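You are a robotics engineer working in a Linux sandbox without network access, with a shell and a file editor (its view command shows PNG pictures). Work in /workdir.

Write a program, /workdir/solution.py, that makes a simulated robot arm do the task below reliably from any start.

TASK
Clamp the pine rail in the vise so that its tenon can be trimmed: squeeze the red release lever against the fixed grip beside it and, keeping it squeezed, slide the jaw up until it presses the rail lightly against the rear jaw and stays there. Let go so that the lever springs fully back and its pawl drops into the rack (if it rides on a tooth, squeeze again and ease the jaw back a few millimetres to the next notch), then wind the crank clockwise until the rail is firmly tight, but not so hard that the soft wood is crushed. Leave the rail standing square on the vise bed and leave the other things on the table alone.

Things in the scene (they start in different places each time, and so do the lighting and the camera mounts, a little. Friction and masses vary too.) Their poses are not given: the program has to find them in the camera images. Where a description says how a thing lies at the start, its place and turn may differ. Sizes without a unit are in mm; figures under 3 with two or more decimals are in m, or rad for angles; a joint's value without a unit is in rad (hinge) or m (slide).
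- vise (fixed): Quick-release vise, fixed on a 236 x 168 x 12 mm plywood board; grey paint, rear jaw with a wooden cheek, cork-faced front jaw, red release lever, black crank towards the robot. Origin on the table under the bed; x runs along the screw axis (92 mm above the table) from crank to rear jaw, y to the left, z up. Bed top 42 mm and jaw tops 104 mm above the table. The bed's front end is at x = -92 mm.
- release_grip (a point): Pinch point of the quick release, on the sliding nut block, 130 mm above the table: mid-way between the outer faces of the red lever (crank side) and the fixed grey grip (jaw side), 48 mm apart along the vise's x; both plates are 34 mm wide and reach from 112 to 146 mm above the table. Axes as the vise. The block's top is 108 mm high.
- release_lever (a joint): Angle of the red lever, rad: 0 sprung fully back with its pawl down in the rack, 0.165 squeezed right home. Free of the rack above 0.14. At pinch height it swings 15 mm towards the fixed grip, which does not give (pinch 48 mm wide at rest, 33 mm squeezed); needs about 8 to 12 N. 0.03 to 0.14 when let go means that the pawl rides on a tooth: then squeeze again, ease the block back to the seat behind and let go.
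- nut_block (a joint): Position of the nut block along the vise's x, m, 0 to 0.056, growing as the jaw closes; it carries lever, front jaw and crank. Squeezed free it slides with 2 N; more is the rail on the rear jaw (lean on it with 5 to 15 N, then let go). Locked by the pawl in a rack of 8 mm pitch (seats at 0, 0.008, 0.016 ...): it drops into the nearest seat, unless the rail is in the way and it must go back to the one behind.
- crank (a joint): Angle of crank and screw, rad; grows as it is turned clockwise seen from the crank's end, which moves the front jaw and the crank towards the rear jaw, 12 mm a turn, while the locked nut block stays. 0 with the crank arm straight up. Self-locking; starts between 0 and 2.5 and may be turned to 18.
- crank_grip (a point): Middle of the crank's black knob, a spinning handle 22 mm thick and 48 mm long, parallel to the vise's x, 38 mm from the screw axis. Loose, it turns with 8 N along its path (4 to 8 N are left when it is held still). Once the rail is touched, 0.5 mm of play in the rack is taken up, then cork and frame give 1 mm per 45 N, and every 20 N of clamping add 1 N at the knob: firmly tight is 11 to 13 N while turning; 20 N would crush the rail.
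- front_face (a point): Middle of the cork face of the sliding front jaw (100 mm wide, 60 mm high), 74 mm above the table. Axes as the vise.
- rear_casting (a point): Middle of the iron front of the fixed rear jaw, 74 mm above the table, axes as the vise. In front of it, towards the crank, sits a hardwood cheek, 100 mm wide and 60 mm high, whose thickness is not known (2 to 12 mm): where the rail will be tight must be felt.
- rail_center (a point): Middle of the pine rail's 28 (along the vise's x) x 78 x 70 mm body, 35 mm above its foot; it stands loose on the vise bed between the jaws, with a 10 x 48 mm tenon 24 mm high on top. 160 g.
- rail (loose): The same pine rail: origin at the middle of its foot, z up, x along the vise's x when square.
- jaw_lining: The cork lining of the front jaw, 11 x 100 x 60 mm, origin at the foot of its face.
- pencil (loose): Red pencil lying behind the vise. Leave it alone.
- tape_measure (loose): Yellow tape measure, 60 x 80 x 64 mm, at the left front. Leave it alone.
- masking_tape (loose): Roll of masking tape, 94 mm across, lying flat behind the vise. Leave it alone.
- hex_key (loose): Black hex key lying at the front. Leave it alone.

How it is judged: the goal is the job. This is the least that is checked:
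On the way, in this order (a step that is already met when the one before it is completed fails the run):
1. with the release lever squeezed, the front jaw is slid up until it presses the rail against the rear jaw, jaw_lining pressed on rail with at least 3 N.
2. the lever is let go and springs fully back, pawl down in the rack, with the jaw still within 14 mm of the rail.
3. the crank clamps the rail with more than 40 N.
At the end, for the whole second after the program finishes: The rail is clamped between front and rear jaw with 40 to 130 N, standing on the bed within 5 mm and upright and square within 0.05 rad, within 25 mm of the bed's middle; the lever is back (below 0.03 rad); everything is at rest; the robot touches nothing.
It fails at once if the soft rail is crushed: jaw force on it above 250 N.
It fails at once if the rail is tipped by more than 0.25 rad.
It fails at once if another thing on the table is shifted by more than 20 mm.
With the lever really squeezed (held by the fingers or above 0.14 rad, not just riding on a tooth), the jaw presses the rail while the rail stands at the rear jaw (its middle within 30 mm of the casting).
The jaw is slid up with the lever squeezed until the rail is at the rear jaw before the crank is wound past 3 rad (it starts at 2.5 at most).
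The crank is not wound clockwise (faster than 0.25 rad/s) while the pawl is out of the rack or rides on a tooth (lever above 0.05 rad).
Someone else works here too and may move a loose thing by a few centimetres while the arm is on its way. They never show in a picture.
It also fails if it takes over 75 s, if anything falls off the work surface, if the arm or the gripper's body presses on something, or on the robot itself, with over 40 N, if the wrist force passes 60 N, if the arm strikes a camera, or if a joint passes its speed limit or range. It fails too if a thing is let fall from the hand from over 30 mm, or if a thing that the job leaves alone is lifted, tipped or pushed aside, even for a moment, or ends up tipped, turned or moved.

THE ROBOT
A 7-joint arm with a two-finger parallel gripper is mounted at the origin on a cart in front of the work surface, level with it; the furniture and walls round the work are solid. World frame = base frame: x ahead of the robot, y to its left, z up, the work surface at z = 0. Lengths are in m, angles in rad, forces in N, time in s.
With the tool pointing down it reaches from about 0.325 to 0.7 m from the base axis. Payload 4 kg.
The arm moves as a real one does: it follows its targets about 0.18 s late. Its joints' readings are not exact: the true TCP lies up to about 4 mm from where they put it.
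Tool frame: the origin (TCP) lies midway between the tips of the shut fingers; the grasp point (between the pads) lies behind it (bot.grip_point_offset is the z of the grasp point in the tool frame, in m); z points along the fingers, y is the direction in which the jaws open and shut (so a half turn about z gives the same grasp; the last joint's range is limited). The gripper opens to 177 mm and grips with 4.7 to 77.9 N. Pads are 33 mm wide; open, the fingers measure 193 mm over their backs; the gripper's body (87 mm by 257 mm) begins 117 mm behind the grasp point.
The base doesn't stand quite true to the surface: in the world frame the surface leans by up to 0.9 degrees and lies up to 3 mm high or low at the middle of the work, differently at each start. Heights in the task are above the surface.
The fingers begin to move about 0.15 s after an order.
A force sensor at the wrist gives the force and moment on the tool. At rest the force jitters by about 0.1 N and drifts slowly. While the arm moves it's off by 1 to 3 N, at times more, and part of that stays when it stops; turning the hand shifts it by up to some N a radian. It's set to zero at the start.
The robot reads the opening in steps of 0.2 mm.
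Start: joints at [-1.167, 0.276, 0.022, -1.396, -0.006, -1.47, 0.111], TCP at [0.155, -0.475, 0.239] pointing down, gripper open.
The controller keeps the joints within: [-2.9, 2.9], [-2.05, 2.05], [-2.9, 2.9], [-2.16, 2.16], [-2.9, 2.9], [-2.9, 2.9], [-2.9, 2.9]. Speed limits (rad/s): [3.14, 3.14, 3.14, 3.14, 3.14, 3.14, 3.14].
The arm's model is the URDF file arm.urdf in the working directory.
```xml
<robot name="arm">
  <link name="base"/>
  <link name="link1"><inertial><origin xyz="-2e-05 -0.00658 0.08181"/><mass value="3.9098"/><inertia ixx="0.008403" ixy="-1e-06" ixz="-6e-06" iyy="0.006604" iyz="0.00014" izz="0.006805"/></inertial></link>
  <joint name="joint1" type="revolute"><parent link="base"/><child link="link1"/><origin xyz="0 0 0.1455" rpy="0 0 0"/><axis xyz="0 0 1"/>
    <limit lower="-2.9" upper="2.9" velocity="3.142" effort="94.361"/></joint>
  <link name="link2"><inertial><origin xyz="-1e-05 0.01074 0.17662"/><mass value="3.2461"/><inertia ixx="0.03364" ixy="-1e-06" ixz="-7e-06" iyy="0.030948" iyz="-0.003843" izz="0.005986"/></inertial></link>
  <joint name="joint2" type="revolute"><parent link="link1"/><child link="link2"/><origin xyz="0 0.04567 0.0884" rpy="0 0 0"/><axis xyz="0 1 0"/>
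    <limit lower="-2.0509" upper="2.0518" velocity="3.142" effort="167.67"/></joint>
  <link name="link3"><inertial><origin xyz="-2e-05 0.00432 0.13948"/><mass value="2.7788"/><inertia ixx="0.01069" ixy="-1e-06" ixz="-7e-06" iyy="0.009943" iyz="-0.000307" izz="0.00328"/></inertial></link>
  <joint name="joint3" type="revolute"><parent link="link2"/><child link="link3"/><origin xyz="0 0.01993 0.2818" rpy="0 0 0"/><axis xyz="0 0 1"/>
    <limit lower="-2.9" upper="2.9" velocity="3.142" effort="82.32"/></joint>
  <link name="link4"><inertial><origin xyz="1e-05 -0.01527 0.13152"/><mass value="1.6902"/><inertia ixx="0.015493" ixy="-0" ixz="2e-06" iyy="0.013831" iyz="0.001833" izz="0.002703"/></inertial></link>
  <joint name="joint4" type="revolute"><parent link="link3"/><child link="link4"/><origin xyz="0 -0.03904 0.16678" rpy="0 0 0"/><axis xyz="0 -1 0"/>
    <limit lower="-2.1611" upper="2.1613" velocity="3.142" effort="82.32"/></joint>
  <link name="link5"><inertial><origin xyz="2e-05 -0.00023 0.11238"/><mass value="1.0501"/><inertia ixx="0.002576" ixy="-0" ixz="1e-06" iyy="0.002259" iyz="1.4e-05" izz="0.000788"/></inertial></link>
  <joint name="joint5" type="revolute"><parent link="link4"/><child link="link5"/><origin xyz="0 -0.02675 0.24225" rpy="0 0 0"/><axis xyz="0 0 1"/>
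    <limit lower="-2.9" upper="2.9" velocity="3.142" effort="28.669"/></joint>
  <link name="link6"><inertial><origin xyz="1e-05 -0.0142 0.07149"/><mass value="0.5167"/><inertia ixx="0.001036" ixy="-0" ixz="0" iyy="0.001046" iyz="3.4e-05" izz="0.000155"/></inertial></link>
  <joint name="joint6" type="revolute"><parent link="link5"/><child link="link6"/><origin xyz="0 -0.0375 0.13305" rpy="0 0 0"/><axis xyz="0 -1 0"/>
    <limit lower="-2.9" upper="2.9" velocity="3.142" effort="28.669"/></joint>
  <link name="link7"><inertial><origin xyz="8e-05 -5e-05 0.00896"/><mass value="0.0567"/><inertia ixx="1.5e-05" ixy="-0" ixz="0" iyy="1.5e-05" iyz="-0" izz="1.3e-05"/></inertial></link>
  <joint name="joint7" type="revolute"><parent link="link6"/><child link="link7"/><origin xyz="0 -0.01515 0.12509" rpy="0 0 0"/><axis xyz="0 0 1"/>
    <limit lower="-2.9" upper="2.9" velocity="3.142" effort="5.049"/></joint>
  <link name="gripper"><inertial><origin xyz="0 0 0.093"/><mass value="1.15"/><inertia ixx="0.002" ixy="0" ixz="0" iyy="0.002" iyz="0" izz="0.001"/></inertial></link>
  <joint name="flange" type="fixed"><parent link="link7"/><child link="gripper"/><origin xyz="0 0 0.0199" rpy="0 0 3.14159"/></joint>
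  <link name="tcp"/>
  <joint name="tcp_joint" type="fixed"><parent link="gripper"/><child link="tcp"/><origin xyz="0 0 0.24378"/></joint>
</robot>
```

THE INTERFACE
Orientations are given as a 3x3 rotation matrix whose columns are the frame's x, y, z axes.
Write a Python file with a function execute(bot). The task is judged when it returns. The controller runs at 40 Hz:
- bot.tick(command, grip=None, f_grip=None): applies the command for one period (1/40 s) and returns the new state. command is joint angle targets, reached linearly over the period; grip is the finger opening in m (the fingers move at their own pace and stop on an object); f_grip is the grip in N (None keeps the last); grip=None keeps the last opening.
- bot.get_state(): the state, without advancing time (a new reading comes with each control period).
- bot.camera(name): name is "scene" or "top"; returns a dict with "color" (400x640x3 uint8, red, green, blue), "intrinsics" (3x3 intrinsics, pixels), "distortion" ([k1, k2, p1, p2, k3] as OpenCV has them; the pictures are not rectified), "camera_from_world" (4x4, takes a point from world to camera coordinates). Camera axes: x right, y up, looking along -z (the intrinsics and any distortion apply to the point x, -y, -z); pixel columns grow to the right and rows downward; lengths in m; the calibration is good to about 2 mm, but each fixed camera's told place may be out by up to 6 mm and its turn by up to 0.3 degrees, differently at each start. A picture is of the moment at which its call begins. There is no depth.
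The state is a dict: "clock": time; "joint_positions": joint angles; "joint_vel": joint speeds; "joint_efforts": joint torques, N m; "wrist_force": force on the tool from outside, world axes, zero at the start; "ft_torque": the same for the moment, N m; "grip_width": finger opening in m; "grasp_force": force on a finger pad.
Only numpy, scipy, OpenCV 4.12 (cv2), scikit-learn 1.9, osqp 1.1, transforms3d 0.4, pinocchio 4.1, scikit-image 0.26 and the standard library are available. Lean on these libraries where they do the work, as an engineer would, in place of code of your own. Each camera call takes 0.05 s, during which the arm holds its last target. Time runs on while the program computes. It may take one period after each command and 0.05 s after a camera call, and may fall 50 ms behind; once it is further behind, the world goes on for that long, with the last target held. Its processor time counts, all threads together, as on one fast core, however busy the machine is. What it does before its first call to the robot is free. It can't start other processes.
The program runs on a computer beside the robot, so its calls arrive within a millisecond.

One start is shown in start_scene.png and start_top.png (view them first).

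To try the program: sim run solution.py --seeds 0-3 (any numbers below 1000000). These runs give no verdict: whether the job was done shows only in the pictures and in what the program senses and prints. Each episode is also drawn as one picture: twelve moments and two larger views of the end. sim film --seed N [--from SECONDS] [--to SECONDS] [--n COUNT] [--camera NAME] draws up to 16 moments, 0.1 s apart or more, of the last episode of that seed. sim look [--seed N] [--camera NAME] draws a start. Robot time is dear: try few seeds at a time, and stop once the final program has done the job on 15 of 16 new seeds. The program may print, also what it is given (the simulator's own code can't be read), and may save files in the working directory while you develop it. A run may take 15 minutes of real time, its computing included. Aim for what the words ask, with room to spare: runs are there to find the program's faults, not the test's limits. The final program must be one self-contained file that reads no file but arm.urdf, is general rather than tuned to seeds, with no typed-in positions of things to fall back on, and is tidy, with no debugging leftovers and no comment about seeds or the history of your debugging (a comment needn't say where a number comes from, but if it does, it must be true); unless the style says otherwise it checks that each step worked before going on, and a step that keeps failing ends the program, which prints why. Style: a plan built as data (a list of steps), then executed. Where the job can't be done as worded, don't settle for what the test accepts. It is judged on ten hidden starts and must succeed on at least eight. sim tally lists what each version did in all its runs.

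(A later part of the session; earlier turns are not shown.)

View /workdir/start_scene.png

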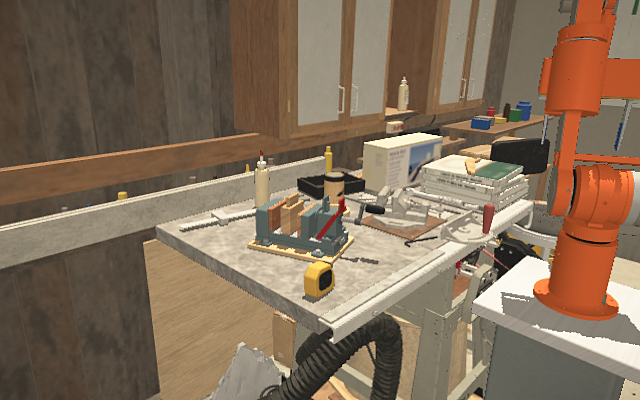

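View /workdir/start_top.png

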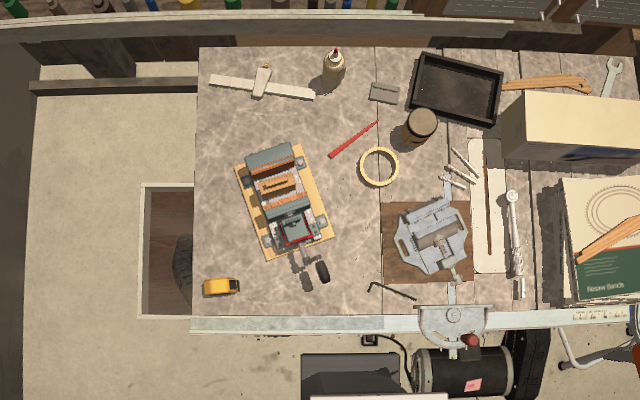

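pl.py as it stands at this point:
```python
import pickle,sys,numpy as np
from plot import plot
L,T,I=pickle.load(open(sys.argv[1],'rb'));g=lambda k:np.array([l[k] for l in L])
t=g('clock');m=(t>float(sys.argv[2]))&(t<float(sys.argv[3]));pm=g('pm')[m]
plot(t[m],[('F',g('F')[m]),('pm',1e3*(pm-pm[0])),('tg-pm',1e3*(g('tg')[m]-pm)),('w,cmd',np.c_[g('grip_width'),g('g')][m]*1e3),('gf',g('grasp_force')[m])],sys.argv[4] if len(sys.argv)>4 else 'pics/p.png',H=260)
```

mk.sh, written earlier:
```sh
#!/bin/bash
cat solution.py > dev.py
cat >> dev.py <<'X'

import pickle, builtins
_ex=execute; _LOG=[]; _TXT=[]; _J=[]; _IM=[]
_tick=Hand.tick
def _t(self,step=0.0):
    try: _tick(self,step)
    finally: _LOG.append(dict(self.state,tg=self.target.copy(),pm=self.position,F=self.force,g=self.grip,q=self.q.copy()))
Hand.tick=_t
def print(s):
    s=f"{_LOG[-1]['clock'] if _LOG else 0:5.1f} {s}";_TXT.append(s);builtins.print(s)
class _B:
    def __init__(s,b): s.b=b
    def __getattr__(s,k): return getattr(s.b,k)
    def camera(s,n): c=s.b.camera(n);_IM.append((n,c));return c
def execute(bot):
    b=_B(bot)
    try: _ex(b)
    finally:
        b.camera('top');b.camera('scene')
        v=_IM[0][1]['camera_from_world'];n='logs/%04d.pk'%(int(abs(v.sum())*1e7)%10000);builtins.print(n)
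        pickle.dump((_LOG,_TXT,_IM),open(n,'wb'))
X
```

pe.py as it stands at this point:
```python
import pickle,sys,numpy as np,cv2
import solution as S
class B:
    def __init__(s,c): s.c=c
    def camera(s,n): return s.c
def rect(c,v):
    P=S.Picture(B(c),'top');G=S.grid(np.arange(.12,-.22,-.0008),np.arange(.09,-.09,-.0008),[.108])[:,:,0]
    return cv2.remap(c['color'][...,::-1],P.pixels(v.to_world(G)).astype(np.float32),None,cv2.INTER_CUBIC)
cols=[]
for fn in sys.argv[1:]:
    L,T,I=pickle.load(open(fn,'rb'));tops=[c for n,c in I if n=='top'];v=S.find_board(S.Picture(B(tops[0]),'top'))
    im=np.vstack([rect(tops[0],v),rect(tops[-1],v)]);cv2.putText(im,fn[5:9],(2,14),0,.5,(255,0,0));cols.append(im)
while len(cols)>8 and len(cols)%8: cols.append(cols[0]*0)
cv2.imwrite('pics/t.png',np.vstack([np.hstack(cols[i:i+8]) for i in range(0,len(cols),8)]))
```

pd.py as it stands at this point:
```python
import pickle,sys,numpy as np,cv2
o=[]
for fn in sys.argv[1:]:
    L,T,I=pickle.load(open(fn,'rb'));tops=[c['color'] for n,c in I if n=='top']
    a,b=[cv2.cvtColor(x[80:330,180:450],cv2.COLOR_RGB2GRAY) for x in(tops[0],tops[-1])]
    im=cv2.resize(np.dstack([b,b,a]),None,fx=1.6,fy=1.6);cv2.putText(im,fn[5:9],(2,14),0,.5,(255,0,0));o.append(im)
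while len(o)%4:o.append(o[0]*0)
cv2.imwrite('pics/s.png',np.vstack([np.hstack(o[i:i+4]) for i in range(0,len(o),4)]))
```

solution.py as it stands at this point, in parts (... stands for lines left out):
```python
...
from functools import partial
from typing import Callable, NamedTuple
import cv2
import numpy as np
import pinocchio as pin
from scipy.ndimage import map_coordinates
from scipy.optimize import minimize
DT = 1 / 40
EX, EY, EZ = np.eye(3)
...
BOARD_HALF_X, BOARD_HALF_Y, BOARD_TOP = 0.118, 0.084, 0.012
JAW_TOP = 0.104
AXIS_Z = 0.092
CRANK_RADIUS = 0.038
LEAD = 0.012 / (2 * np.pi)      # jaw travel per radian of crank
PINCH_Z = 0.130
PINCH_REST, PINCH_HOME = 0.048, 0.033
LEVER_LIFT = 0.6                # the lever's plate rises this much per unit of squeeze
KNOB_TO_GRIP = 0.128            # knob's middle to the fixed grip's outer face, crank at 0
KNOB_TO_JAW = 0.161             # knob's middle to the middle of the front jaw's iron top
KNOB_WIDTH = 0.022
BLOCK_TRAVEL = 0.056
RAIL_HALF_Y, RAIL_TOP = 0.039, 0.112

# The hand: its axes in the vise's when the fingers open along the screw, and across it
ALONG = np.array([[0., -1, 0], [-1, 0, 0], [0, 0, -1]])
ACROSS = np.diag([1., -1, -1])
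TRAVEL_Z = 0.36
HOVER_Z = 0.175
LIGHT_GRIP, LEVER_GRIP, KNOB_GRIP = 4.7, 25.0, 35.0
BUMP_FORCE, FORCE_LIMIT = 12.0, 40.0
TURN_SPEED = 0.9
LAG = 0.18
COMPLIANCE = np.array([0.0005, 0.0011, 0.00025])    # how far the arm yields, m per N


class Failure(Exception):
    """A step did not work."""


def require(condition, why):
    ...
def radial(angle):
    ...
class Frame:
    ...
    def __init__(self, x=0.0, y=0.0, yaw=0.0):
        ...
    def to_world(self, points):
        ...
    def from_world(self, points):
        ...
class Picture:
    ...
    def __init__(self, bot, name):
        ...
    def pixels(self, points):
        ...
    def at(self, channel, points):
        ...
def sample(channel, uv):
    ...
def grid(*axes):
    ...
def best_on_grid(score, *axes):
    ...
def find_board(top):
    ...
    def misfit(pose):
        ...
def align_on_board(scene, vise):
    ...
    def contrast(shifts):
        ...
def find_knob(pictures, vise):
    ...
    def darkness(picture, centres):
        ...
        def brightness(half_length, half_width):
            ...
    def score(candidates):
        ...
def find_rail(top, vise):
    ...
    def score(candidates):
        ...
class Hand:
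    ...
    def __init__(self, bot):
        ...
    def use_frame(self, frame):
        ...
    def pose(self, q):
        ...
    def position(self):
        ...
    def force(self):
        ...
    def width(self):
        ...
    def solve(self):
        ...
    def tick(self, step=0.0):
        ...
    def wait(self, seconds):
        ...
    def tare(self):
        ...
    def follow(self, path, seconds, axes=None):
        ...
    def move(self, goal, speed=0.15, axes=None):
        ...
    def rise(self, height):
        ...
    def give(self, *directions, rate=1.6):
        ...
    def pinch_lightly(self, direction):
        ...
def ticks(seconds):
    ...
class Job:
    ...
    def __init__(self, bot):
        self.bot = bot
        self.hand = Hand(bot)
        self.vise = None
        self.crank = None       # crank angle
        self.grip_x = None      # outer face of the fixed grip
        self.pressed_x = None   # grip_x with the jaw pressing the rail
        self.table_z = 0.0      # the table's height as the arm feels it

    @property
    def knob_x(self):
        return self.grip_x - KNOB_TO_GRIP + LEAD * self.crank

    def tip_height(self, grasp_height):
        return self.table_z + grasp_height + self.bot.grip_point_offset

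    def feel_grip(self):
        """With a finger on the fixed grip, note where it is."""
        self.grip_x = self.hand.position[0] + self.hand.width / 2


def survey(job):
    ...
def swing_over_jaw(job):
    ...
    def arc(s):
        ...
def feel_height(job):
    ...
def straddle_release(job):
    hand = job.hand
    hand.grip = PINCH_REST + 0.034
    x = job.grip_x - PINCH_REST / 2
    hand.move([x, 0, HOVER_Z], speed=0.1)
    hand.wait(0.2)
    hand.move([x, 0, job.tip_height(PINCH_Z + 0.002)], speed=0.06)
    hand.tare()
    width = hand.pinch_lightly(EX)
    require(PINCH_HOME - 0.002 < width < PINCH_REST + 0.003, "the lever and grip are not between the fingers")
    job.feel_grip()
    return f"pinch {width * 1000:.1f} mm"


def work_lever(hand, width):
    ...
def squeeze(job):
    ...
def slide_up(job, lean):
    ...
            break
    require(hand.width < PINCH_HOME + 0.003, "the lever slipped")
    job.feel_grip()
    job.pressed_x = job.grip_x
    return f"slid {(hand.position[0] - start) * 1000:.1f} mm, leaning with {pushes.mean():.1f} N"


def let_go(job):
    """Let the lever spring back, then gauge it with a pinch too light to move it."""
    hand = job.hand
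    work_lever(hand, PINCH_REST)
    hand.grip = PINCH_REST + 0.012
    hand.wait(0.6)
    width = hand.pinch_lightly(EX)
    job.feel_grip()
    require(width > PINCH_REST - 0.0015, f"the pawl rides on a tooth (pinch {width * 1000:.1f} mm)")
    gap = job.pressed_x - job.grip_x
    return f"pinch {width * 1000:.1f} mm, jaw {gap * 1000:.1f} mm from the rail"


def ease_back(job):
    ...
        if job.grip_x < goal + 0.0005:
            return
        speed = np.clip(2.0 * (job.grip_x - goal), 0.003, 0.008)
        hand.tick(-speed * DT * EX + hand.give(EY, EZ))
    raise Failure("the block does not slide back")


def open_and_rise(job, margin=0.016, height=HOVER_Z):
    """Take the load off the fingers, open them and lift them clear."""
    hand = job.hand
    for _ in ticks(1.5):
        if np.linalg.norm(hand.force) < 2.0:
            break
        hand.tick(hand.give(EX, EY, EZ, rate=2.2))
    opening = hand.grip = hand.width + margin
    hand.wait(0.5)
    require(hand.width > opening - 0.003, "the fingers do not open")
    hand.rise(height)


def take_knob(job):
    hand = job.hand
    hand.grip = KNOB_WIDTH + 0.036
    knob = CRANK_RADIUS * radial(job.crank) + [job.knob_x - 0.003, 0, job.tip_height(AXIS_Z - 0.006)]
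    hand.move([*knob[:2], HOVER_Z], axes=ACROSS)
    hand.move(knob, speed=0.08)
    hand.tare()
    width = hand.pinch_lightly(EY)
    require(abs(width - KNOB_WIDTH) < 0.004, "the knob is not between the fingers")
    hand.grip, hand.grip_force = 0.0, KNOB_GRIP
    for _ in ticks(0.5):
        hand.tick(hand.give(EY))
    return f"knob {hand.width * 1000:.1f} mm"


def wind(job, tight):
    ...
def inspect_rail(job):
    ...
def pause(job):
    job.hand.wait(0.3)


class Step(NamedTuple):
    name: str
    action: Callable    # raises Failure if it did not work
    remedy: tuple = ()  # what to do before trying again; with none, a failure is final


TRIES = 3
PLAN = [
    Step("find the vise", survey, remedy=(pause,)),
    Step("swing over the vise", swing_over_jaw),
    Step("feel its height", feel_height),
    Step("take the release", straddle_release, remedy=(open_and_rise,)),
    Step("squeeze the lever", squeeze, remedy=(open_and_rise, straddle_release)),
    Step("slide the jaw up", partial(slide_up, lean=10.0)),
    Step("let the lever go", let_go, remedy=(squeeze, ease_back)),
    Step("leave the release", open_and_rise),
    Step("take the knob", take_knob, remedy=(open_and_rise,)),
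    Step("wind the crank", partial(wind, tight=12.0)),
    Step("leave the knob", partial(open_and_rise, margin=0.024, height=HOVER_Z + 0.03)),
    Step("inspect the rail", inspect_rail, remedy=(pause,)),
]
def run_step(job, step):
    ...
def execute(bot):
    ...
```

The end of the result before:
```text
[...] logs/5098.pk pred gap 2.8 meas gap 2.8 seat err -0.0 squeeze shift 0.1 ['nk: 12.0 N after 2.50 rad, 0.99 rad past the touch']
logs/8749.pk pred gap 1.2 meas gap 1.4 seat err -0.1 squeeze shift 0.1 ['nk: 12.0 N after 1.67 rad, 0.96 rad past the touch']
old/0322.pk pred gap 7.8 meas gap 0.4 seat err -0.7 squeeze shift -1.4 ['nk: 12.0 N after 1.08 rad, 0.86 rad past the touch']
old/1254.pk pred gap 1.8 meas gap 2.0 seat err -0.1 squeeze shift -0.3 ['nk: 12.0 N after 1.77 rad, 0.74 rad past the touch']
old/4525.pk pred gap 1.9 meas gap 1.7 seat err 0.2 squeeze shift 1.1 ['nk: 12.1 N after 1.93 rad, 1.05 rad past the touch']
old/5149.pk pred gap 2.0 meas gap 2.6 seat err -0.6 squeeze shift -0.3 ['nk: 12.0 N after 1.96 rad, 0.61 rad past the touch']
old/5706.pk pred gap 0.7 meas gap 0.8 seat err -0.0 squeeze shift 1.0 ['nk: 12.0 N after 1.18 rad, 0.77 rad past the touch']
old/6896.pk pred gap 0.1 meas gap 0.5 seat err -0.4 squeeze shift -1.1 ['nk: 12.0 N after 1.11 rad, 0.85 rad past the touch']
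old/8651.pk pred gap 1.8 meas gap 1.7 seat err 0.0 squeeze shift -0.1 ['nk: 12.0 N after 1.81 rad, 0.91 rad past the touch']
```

```bash
cd /workdir; cat > tape.py <<'E'
import glob,pickle,numpy as np,cv2,solution as S,sys
class B:
    def __init__(s,c): s.c=c
    def camera(s,n): return s.c
ims=[];ss=[]
for f in sorted(glob.glob('logs/*')+glob.glob('old/*')):
    L,T,I=pickle.load(open(f,'rb'));top=S.Picture(B(I[0][1]),'');sc=S.Picture(B(I[1][1]),'');v=S.find_board(top);S.align_on_board(sc,v)
    G=S.grid(np.arange(-.1,-.27,-.0005),np.arange(.2,-.02,-.0005),[.05])[:,:,0]
    im=cv2.remap(I[0][1]['color'][...,::-1],top.pixels(v.to_world(G)).astype(np.float32),None,cv2.INTER_CUBIC)
    y=top.at(top.yellow,v.to_world(G))>.8;y&=G[...,0]<-.125;P=G[y]
    tt=[float(x.split()[0]) for x in T if 'take the knob' in x][-1];kx=[l['pm'][0] for l in L if l['clock']>tt][0]
    px=lambda x,y:(int((.2-y)*2000),int((-.1-x)*2000))
    cv2.rectangle(im,px(kx+.0265,.057),px(kx-.0165,-.02),(0,255,0));cv2.line(im,px(-.1,0),px(-.27,0),(255,0,0));cv2.putText(im,f[-7:-3],(2,14),0,.5,(255,0,0));ims.append(im)
    c=v.to_world(P.mean(0));print(f,v.origin[:2].round(3),np.arctan2(v.axes[1,0],v.axes[0,0]).round(2),'tape world',c[:2].round(3),'x',P[:,0].min().round(3),P[:,0].max().round(3),'ymin',P[:,1].min().round(3),'hand x',round(kx,3))
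    u=sc.pixels(c[None])[0].astype(int);ss.append(cv2.resize(I[1][1]['color'][u[1]-20:u[1]+30,u[0]-25:u[0]+30,::-1],(440,400),interpolation=cv2.INTER_CUBIC))
ims=ims[:12]
while len(ims)%4:ims.append(ims[0]*0)
cv2.imwrite('pics/t.png',np.vstack([np.hstack(ims[i:i+4]) for i in range(0,len(ims),4)]+[np.hstack(ss[:4]),np.hstack(ss[4:8])]))
E
python tape.py
```

View /workdir/pics/t.png

```text
/workdir/tape.py:14: RuntimeWarning: Mean of empty slice.
  c=v.to_world(P.mean(0));print(f,v.origin[:2].round(3),np.arctan2(v.axes[1,0],v.axes[0,0]).round(2),'tape world',c[:2].round(3),'x',P[:,0].min().round(3),P[:,0].max().round(3),'ymin',P[:,1].min().round(3),'hand x',round(kx,3))
numpy/_core/_methods.py:136: RuntimeWarning: invalid value encountered in divide
  ret = um.true_divide(
Traceback (most recent call last):
  File "/workdir/tape.py", line 14, in <module>
    c=v.to_world(P.mean(0));print(f,v.origin[:2].round(3),np.arctan2(v.axes[1,0],v.axes[0,0]).round(2),'tape world',c[:2].round(3),'x',P[:,0].min().round(3),P[:,0].max().round(3),'ymin',P[:,1].min().round(3),'hand x',round(kx,3))
                                                                                                                                       ~~~~~~~~~~^^
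ValueError: zero-size array to reduction operation minimum which has no identity
```

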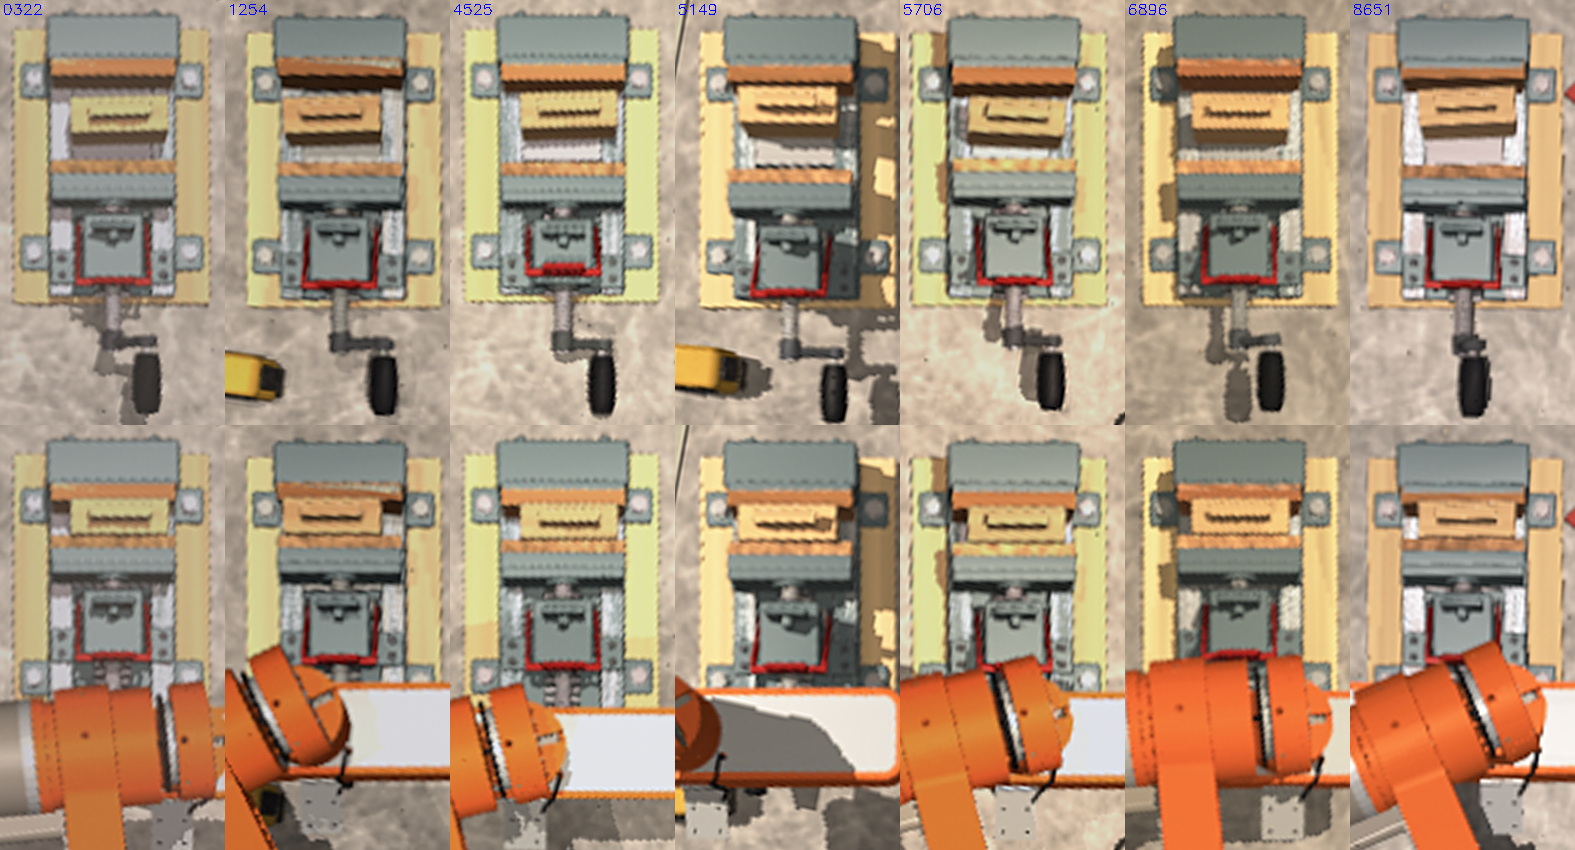

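```bash
cd /workdir; sed -i 's/np.arange(-.1,-.27,-.0005),np.arange(.2,-.02,-.0005)/np.arange(-.1,-.27,-.0005),np.arange(.2,-.02,-.0005)/; s/y=top.at(top.yellow,v.to_world(G))>.8;y&=G\[...,0\]<-.125;P=G\[y\]/H=S.grid(np.arange(-.125,-.3,-.001),np.arange(.35,-.02,-.001),[.05])[:,:,0];P=H[top.at(top.yellow,v.to_world(H))>.8]/' tape.py; python tape.py
```

View /workdir/pics/t.png

```text
/workdir/tape.py:14: RuntimeWarning: Mean of empty slice.
  c=v.to_world(P.mean(0));print(f,v.origin[:2].round(3),np.arctan2(v.axes[1,0],v.axes[0,0]).round(2),'tape world',c[:2].round(3),'x',P[:,0].min().round(3),P[:,0].max().round(3),'ymin',P[:,1].min().round(3),'hand x',round(kx,3))
numpy/_core/_methods.py:136: RuntimeWarning: invalid value encountered in divide
  ret = um.true_divide(
Traceback (most recent call last):
  File "/workdir/tape.py", line 14, in <module>
    c=v.to_world(P.mean(0));print(f,v.origin[:2].round(3),np.arctan2(v.axes[1,0],v.axes[0,0]).round(2),'tape world',c[:2].round(3),'x',P[:,0].min().round(3),P[:,0].max().round(3),'ymin',P[:,1].min().round(3),'hand x',round(kx,3))
                                                                                                                                       ~~~~~~~~~~^^
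ValueError: zero-size array to reduction operation minimum which has no identity
```

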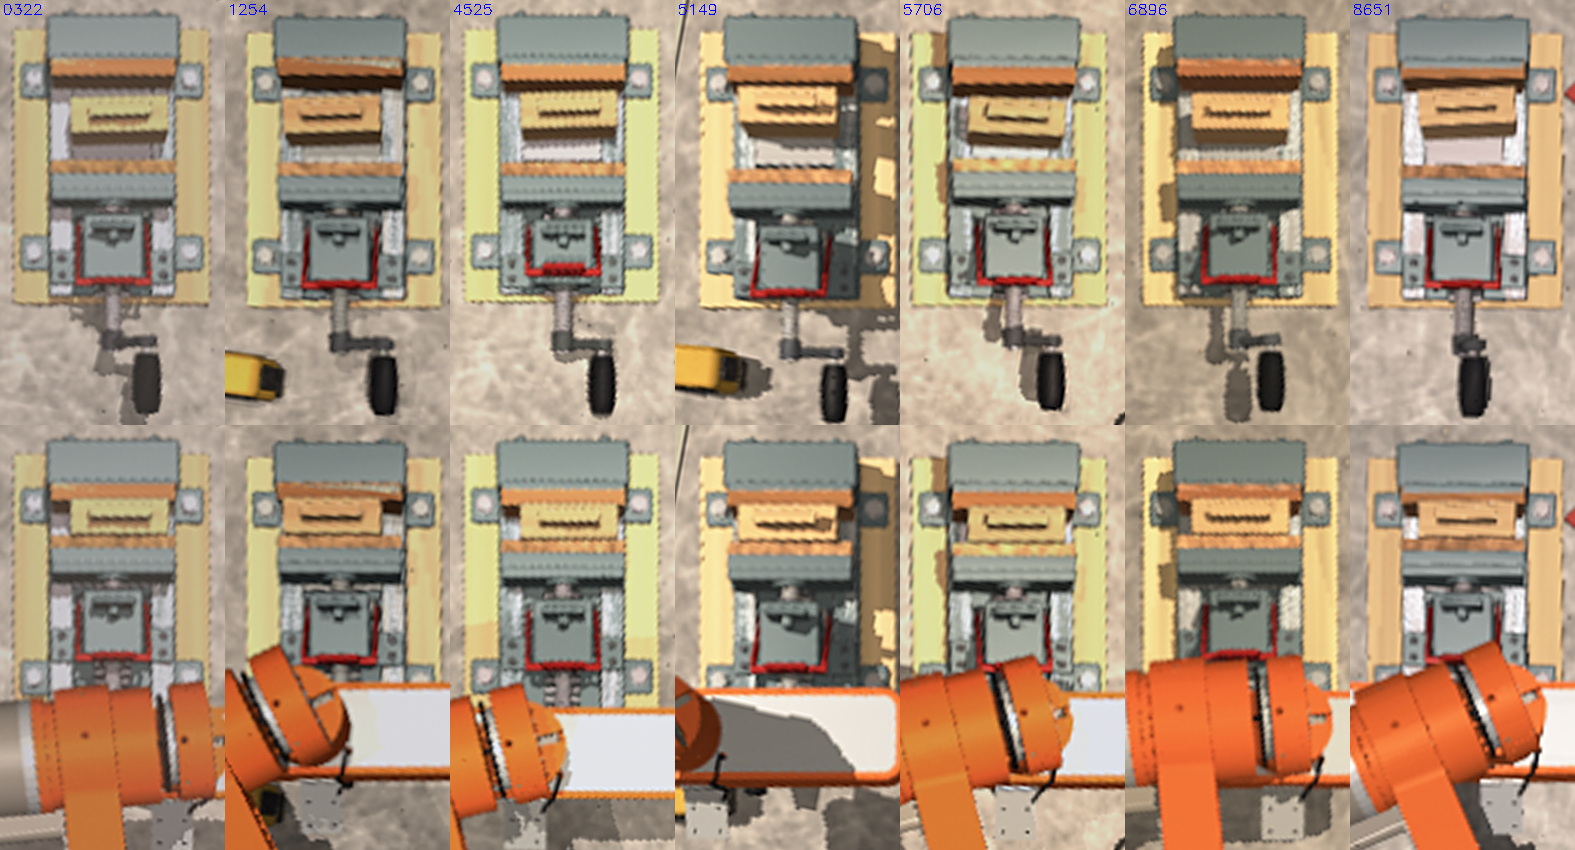

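```bash
cd /workdir; sed -i 's/P=H\[top.at(top.yellow,v.to_world(H))>.8\]/Y=top.at(top.yellow,v.to_world(H));print(Y.max().round(2),np.median(Y).round(2),end=" ");P=H[Y>(Y.max()+np.median(Y))\/2.3]/' tape.py; python tape.py && echo OK
```

```text
0.73 0.12 logs/0125.pk [0.569 0.218] 0.34 tape world [0.393 0.331] x -0.132 -0.125 ymin 0.155 hand x -0.149
0.93 0.09 logs/1909.pk [0.583 0.227] 0.39 tape world [0.402 0.33 ] x -0.131 -0.125 ymin 0.151 hand x -0.141
1.11 0.08 logs/5098.pk [0.595 0.182] 0.11 tape world [0.411 0.362] x -0.188 -0.142 ymin 0.159 hand x -0.151
0.81 0.09 logs/8749.pk [0.6  0.23] 0.14 tape world [0.406 0.365] x -0.192 -0.155 ymin 0.121 hand x -0.151
0.85 0.04 old/0322.pk [0.582 0.19 ] 0.27 tape world [0.395 0.356] x -0.152 -0.125 ymin 0.173 hand x -0.149
1.11 0.09 old/1254.pk [0.605 0.264] 0.13 tape world [0.417 0.334] x -0.198 -0.157 ymin 0.054 hand x -0.152
1.05 0.04 old/4525.pk [0.582 0.212] 0.28 tape world [0.39  0.365] x -0.267 -0.125 ymin 0.14 hand x -0.148
1.28 0.15 old/5149.pk [0.59 0.31] 0.19 tape world [0.406 0.364] x -0.191 -0.152 ymin 0.048 hand x -0.162
1.09 0.13 old/5706.pk [0.599 0.146] 0.15 tape world [0.402 0.34 ] x -0.194 -0.141 ymin 0.181 hand x -0.153
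1.03 0.15 old/6896.pk [0.606 0.28 ] 0.38 tape world [0.398 0.369] x -0.186 -0.137 ymin 0.119 hand x -0.146
1.22 0.08 old/8651.pk [0.611 0.2  ] 0.05 tape world [0.422 0.341] x -0.202 -0.162 ymin 0.11 hand x -0.152
OK
```

View /workdir/pics/t.png

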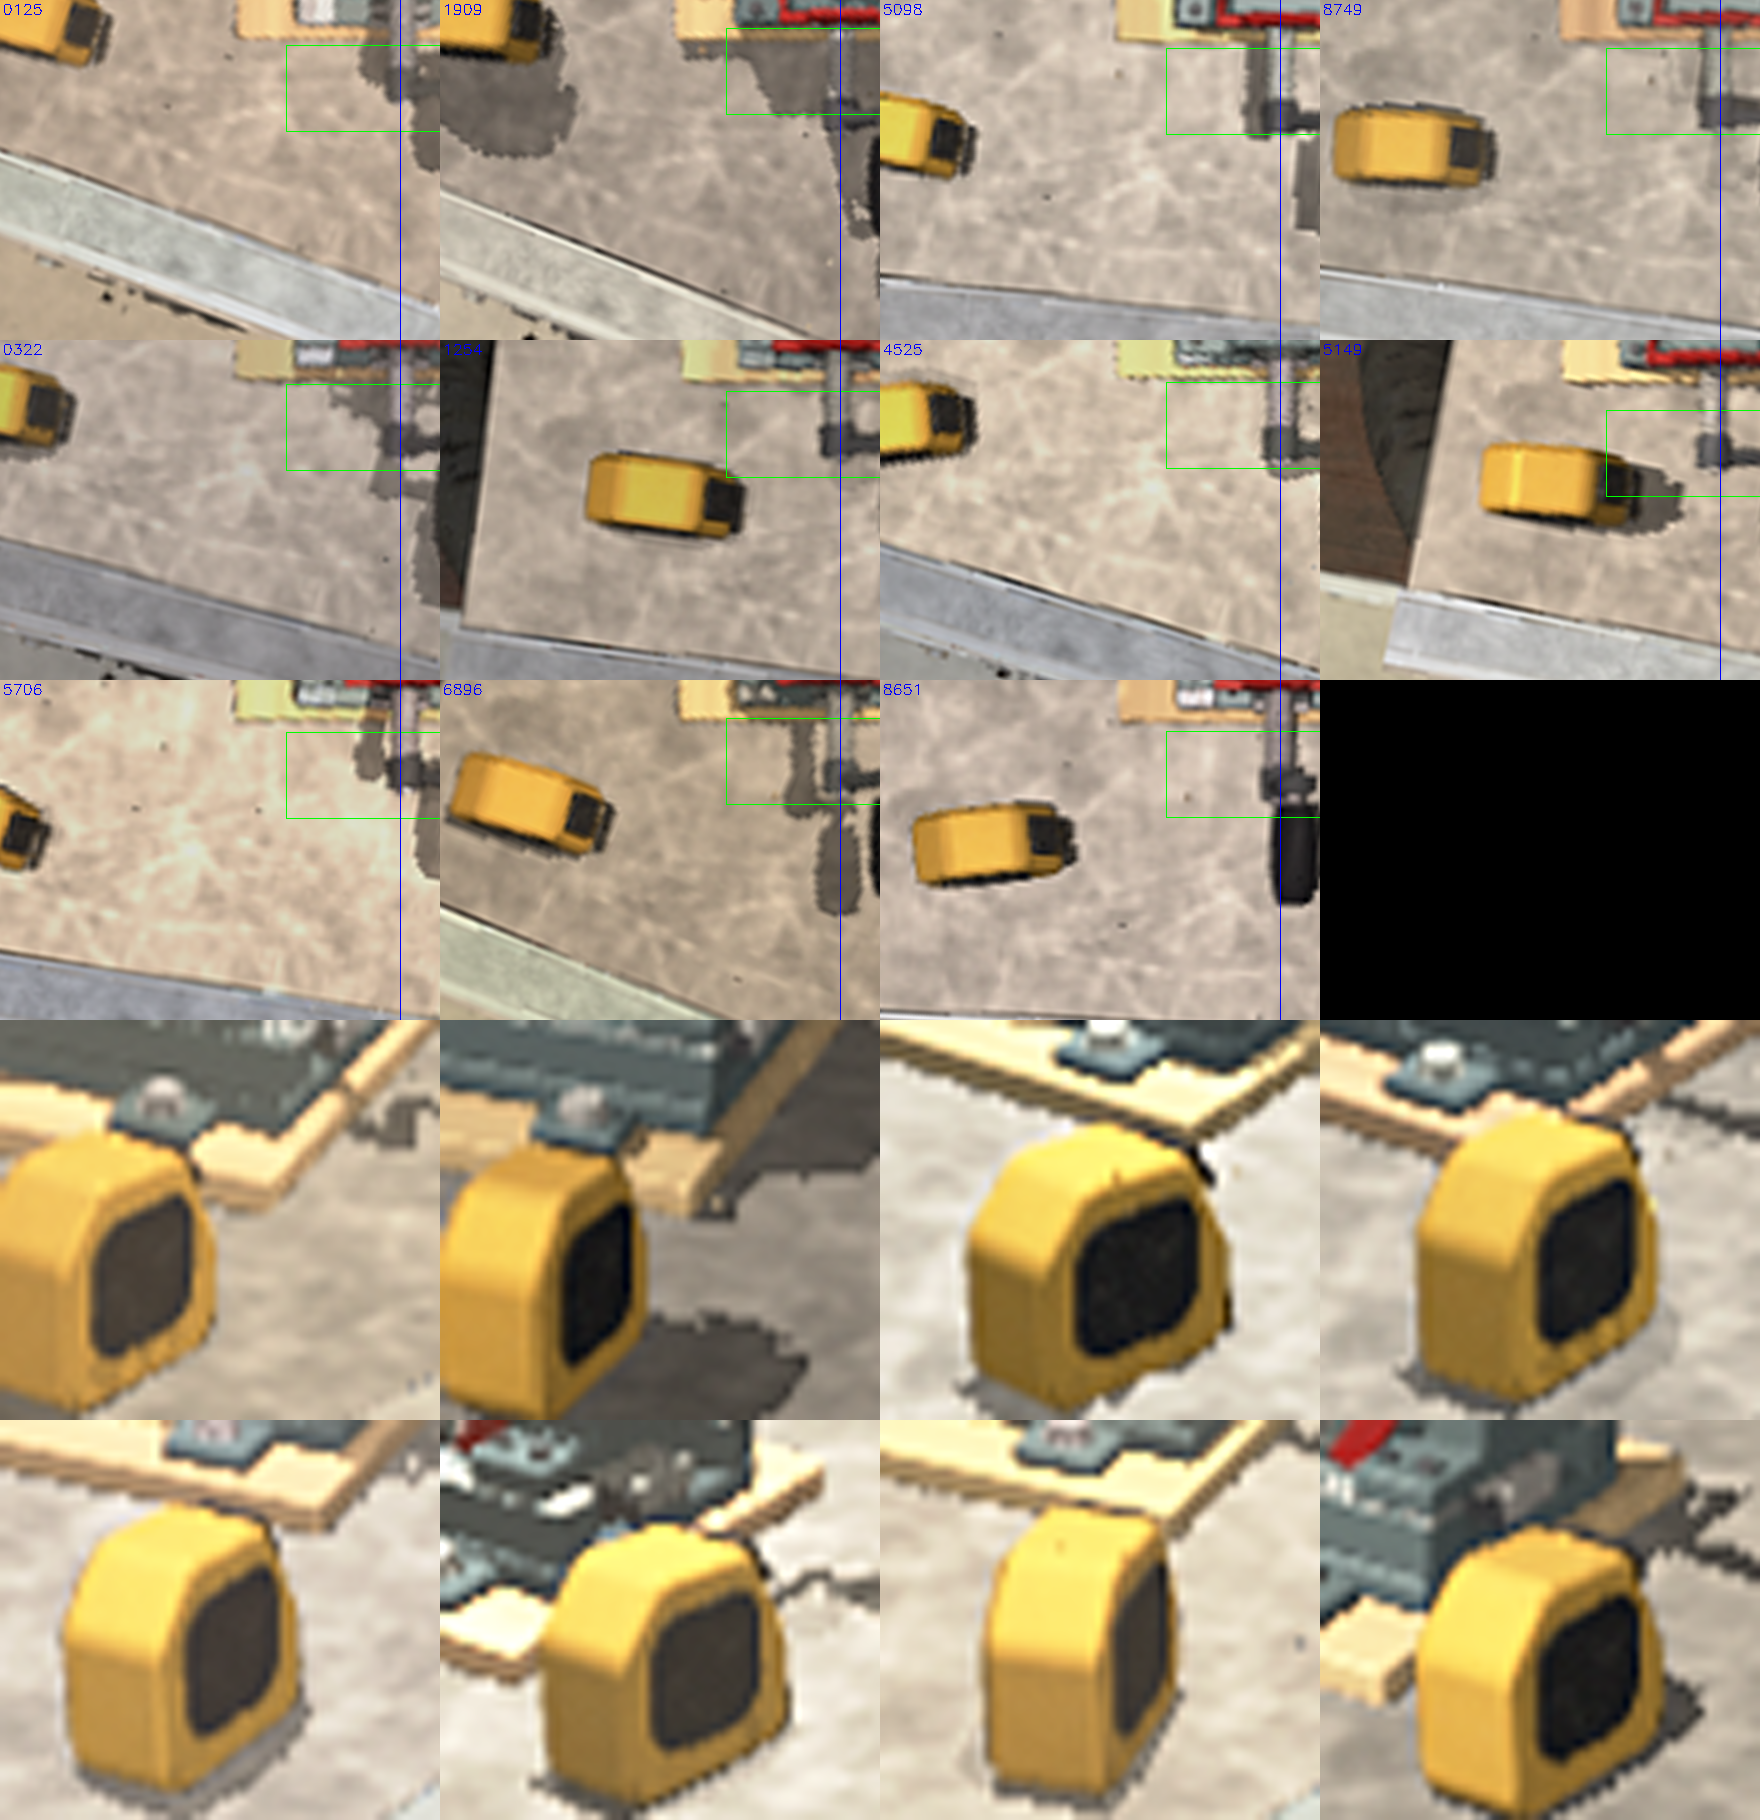

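```bash
cd /workdir; python pl.py old/5149.pk 31 37; python - <<'E'
import pickle,cv2,numpy as np
L,T,I=pickle.load(open('old/5149.pk','rb'));s=[c['color'][230:300,280:360,::-1] for n,c in I if n=='scene']
cv2.imwrite('pics/s.png',np.hstack([cv2.resize(x,None,fx=7,fy=7,interpolation=cv2.INTER_CUBIC) for x in(s[0],s[-1],cv2.absdiff(s[0],s[-1]))]))
s=open('solution.py').read()
def rep(a,b):
    global s
    assert s.count(a)==1,a
    s=s.replace(a,b)
rep('''BLOCK_TRAVEL = 0.056
''','''BLOCK_TRAVEL, RACK_PITCH = 0.056, 0.008
''')
rep('''LAG = 0.18
''','''KNOB_DEPTH = 0.008              # finger tips below the knob's axis: little, to pass over things nearby
LAG = 0.18
''')
rep('''        self.pressed_x = None ''','''        self.seat_x = None      # grip_x with the pawl in a seat of the rack
        self.pressed_x = None ''')
rep('''    def tip_height(self, grasp_height):
        return self.table_z + grasp_height + self.bot.grip_point_offset

''','''    @property
    def slack(self):
        """How far the last seat before the rail lies behind the pressed position."""
        return (self.pressed_x - self.seat_x) % RACK_PITCH

''')
rep("job.tip_height(PINCH_Z + 0.002)]","job.table_z + PINCH_Z + job.bot.grip_point_offset + 0.002]")
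rep("[job.knob_x - 0.003, 0, job.tip_height(AXIS_Z - 0.006)]","[job.knob_x + 0.002, 0, job.table_z + AXIS_Z - KNOB_DEPTH]")
a=s.index("def let_go");b=s.index("def open_and_rise")
s=s[:a]+'''def shift_block(job, goal):
    """Bring the squeezed block's grip to a place along the screw."""
    hand = job.hand
    for _ in ticks(4):
        job.feel_grip()
        error = goal - job.grip_x
        if abs(error) < 0.0007:
            hand.wait(0.2)
            return
        speed = np.sign(error) * np.clip(2.0 * abs(error), 0.003, 0.008)
        hand.tick(speed * DT * EX + hand.give(EY, EZ))
    raise Failure("the block does not slide")


def nudge_off_tooth(job):
    shift_block(job, job.grip_x + RACK_PITCH / 3)


def ease_back(job):
    shift_block(job, job.pressed_x - job.slack)


def clear_blocked_seat(job):
    """If the nearest seat lies beyond the rail, the pawl would ride or wedge the jaw in: take the one behind."""
    if job.slack < RACK_PITCH / 2 - 0.0005:
        return "the nearest seat is free"
    ease_back(job)
    return f"eased back {job.slack * 1000:.1f} mm"


def release_lever(job):
    """Let the lever spring back, then gauge it with a pinch too light to move it."""
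    hand = job.hand
    work_lever(hand, PINCH_REST)
    hand.grip = PINCH_REST + 0.012
    hand.wait(0.6)
    hand.pinch_lightly(EX)
    job.feel_grip()


def note_seat(job):
    width = job.hand.width
    require(width > PINCH_REST - 0.0015, f"the pawl rides on a tooth (pinch {width * 1000:.1f} mm)")
    job.seat_x = job.grip_x


def let_go(job):
    release_lever(job)
    note_seat(job)
    gap = job.pressed_x - job.grip_x
    require(gap < RACK_PITCH + 0.003, "the jaw fell back too far from the rail")
    return f"pinch {job.hand.width * 1000:.1f} mm, jaw {gap * 1000:.1f} mm from the rail"


'''+s[b:]
rep('''    Step("squeeze the lever"''','''    Step("find a seat of the rack", note_seat, remedy=(squeeze, nudge_off_tooth, release_lever)),
    Step("squeeze the lever"''')
rep('''    Step("let the lever go"''','''    Step("choose the seat", clear_blocked_seat),
    Step("let the lever go"''')
rep("margin=0.024","margin=0.012")
open('solution.py','w').write(s)
E
mkdir -p old2; mv logs/* old2; ./mk.sh; sim run dev.py --seeds 10,6
```

View /workdir/pics/p.png

View /workdir/pics/s.png

```text
seed 10: ran (40.12 s, 0.22 s of it while the program computed)
  peaks (forces smoothed over 0.04 s; joint_speed as a share of its limit): {'wrist_N': 14.18, 'joint_speed': 0.53}
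  printed:
      0.0 find the vise: vise at [0.569 0.218], crank at 1.03 rad
      5.1 swing over the vise: done
      8.5 feel its height: table at +1.8 mm
     11.8 take the release: pinch 48.0 mm
     11.8 find a seat of the rack: done
     13.4 squeeze the lever: pinch 32.5 mm
     16.8 slide the jaw up: slid 30.8 mm, leaning with 10.0 N
     18.4 choose the seat: eased back 6.7 mm
     20.7 let the lever go: pinch 48.2 mm, jaw 6.3 mm from the rail
     21.7 leave the release: done
     26.9 take the knob: knob 21.6 mm
     36.3 wind the crank: 12.0 N after 4.37 rad, 1.08 rad past the touch
     38.4 leave the knob: done
     38.7 inspect the rail: -3 mm from the bed's middle
    logs/0125.pk
seed 6: ran (43.57 s, 0.19 s of it while the program computed)
  peaks (forces smoothed over 0.04 s; joint_speed as a share of its limit): {'wrist_N': 14.08, 'joint_speed': 0.53}
  printed:
      0.0 find the vise: vise at [0.582 0.19 ], crank at 0.75 rad
      5.0 swing over the vise: done
      8.4 feel its height: table at +2.4 mm
     11.7 take the release: pinch 48.2 mm
     11.7 find a seat of the rack: done
     13.3 squeeze the lever: pinch 32.5 mm
     17.4 slide the jaw up: slid 39.4 mm, leaning with 9.8 N
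     19.4 choose the seat: eased back 7.7 mm
     21.6 let the lever go: pinch 48.2 mm, jaw 7.7 mm from the rail
     24.1 leave the release: done
     29.0 take the knob: knob 21.6 mm
     39.7 wind the crank: 12.0 N after 5.13 rad, 1.08 rad past the touch
     41.8 leave the knob: done
     42.1 inspect the rail: -5 mm from the bed's middle
    logs/0322.pk
seed 6 drawn, picture: /workdir/pics/film_25_6.png
seed 10 drawn, picture: /workdir/pics/film_25_10.png
2 run
```

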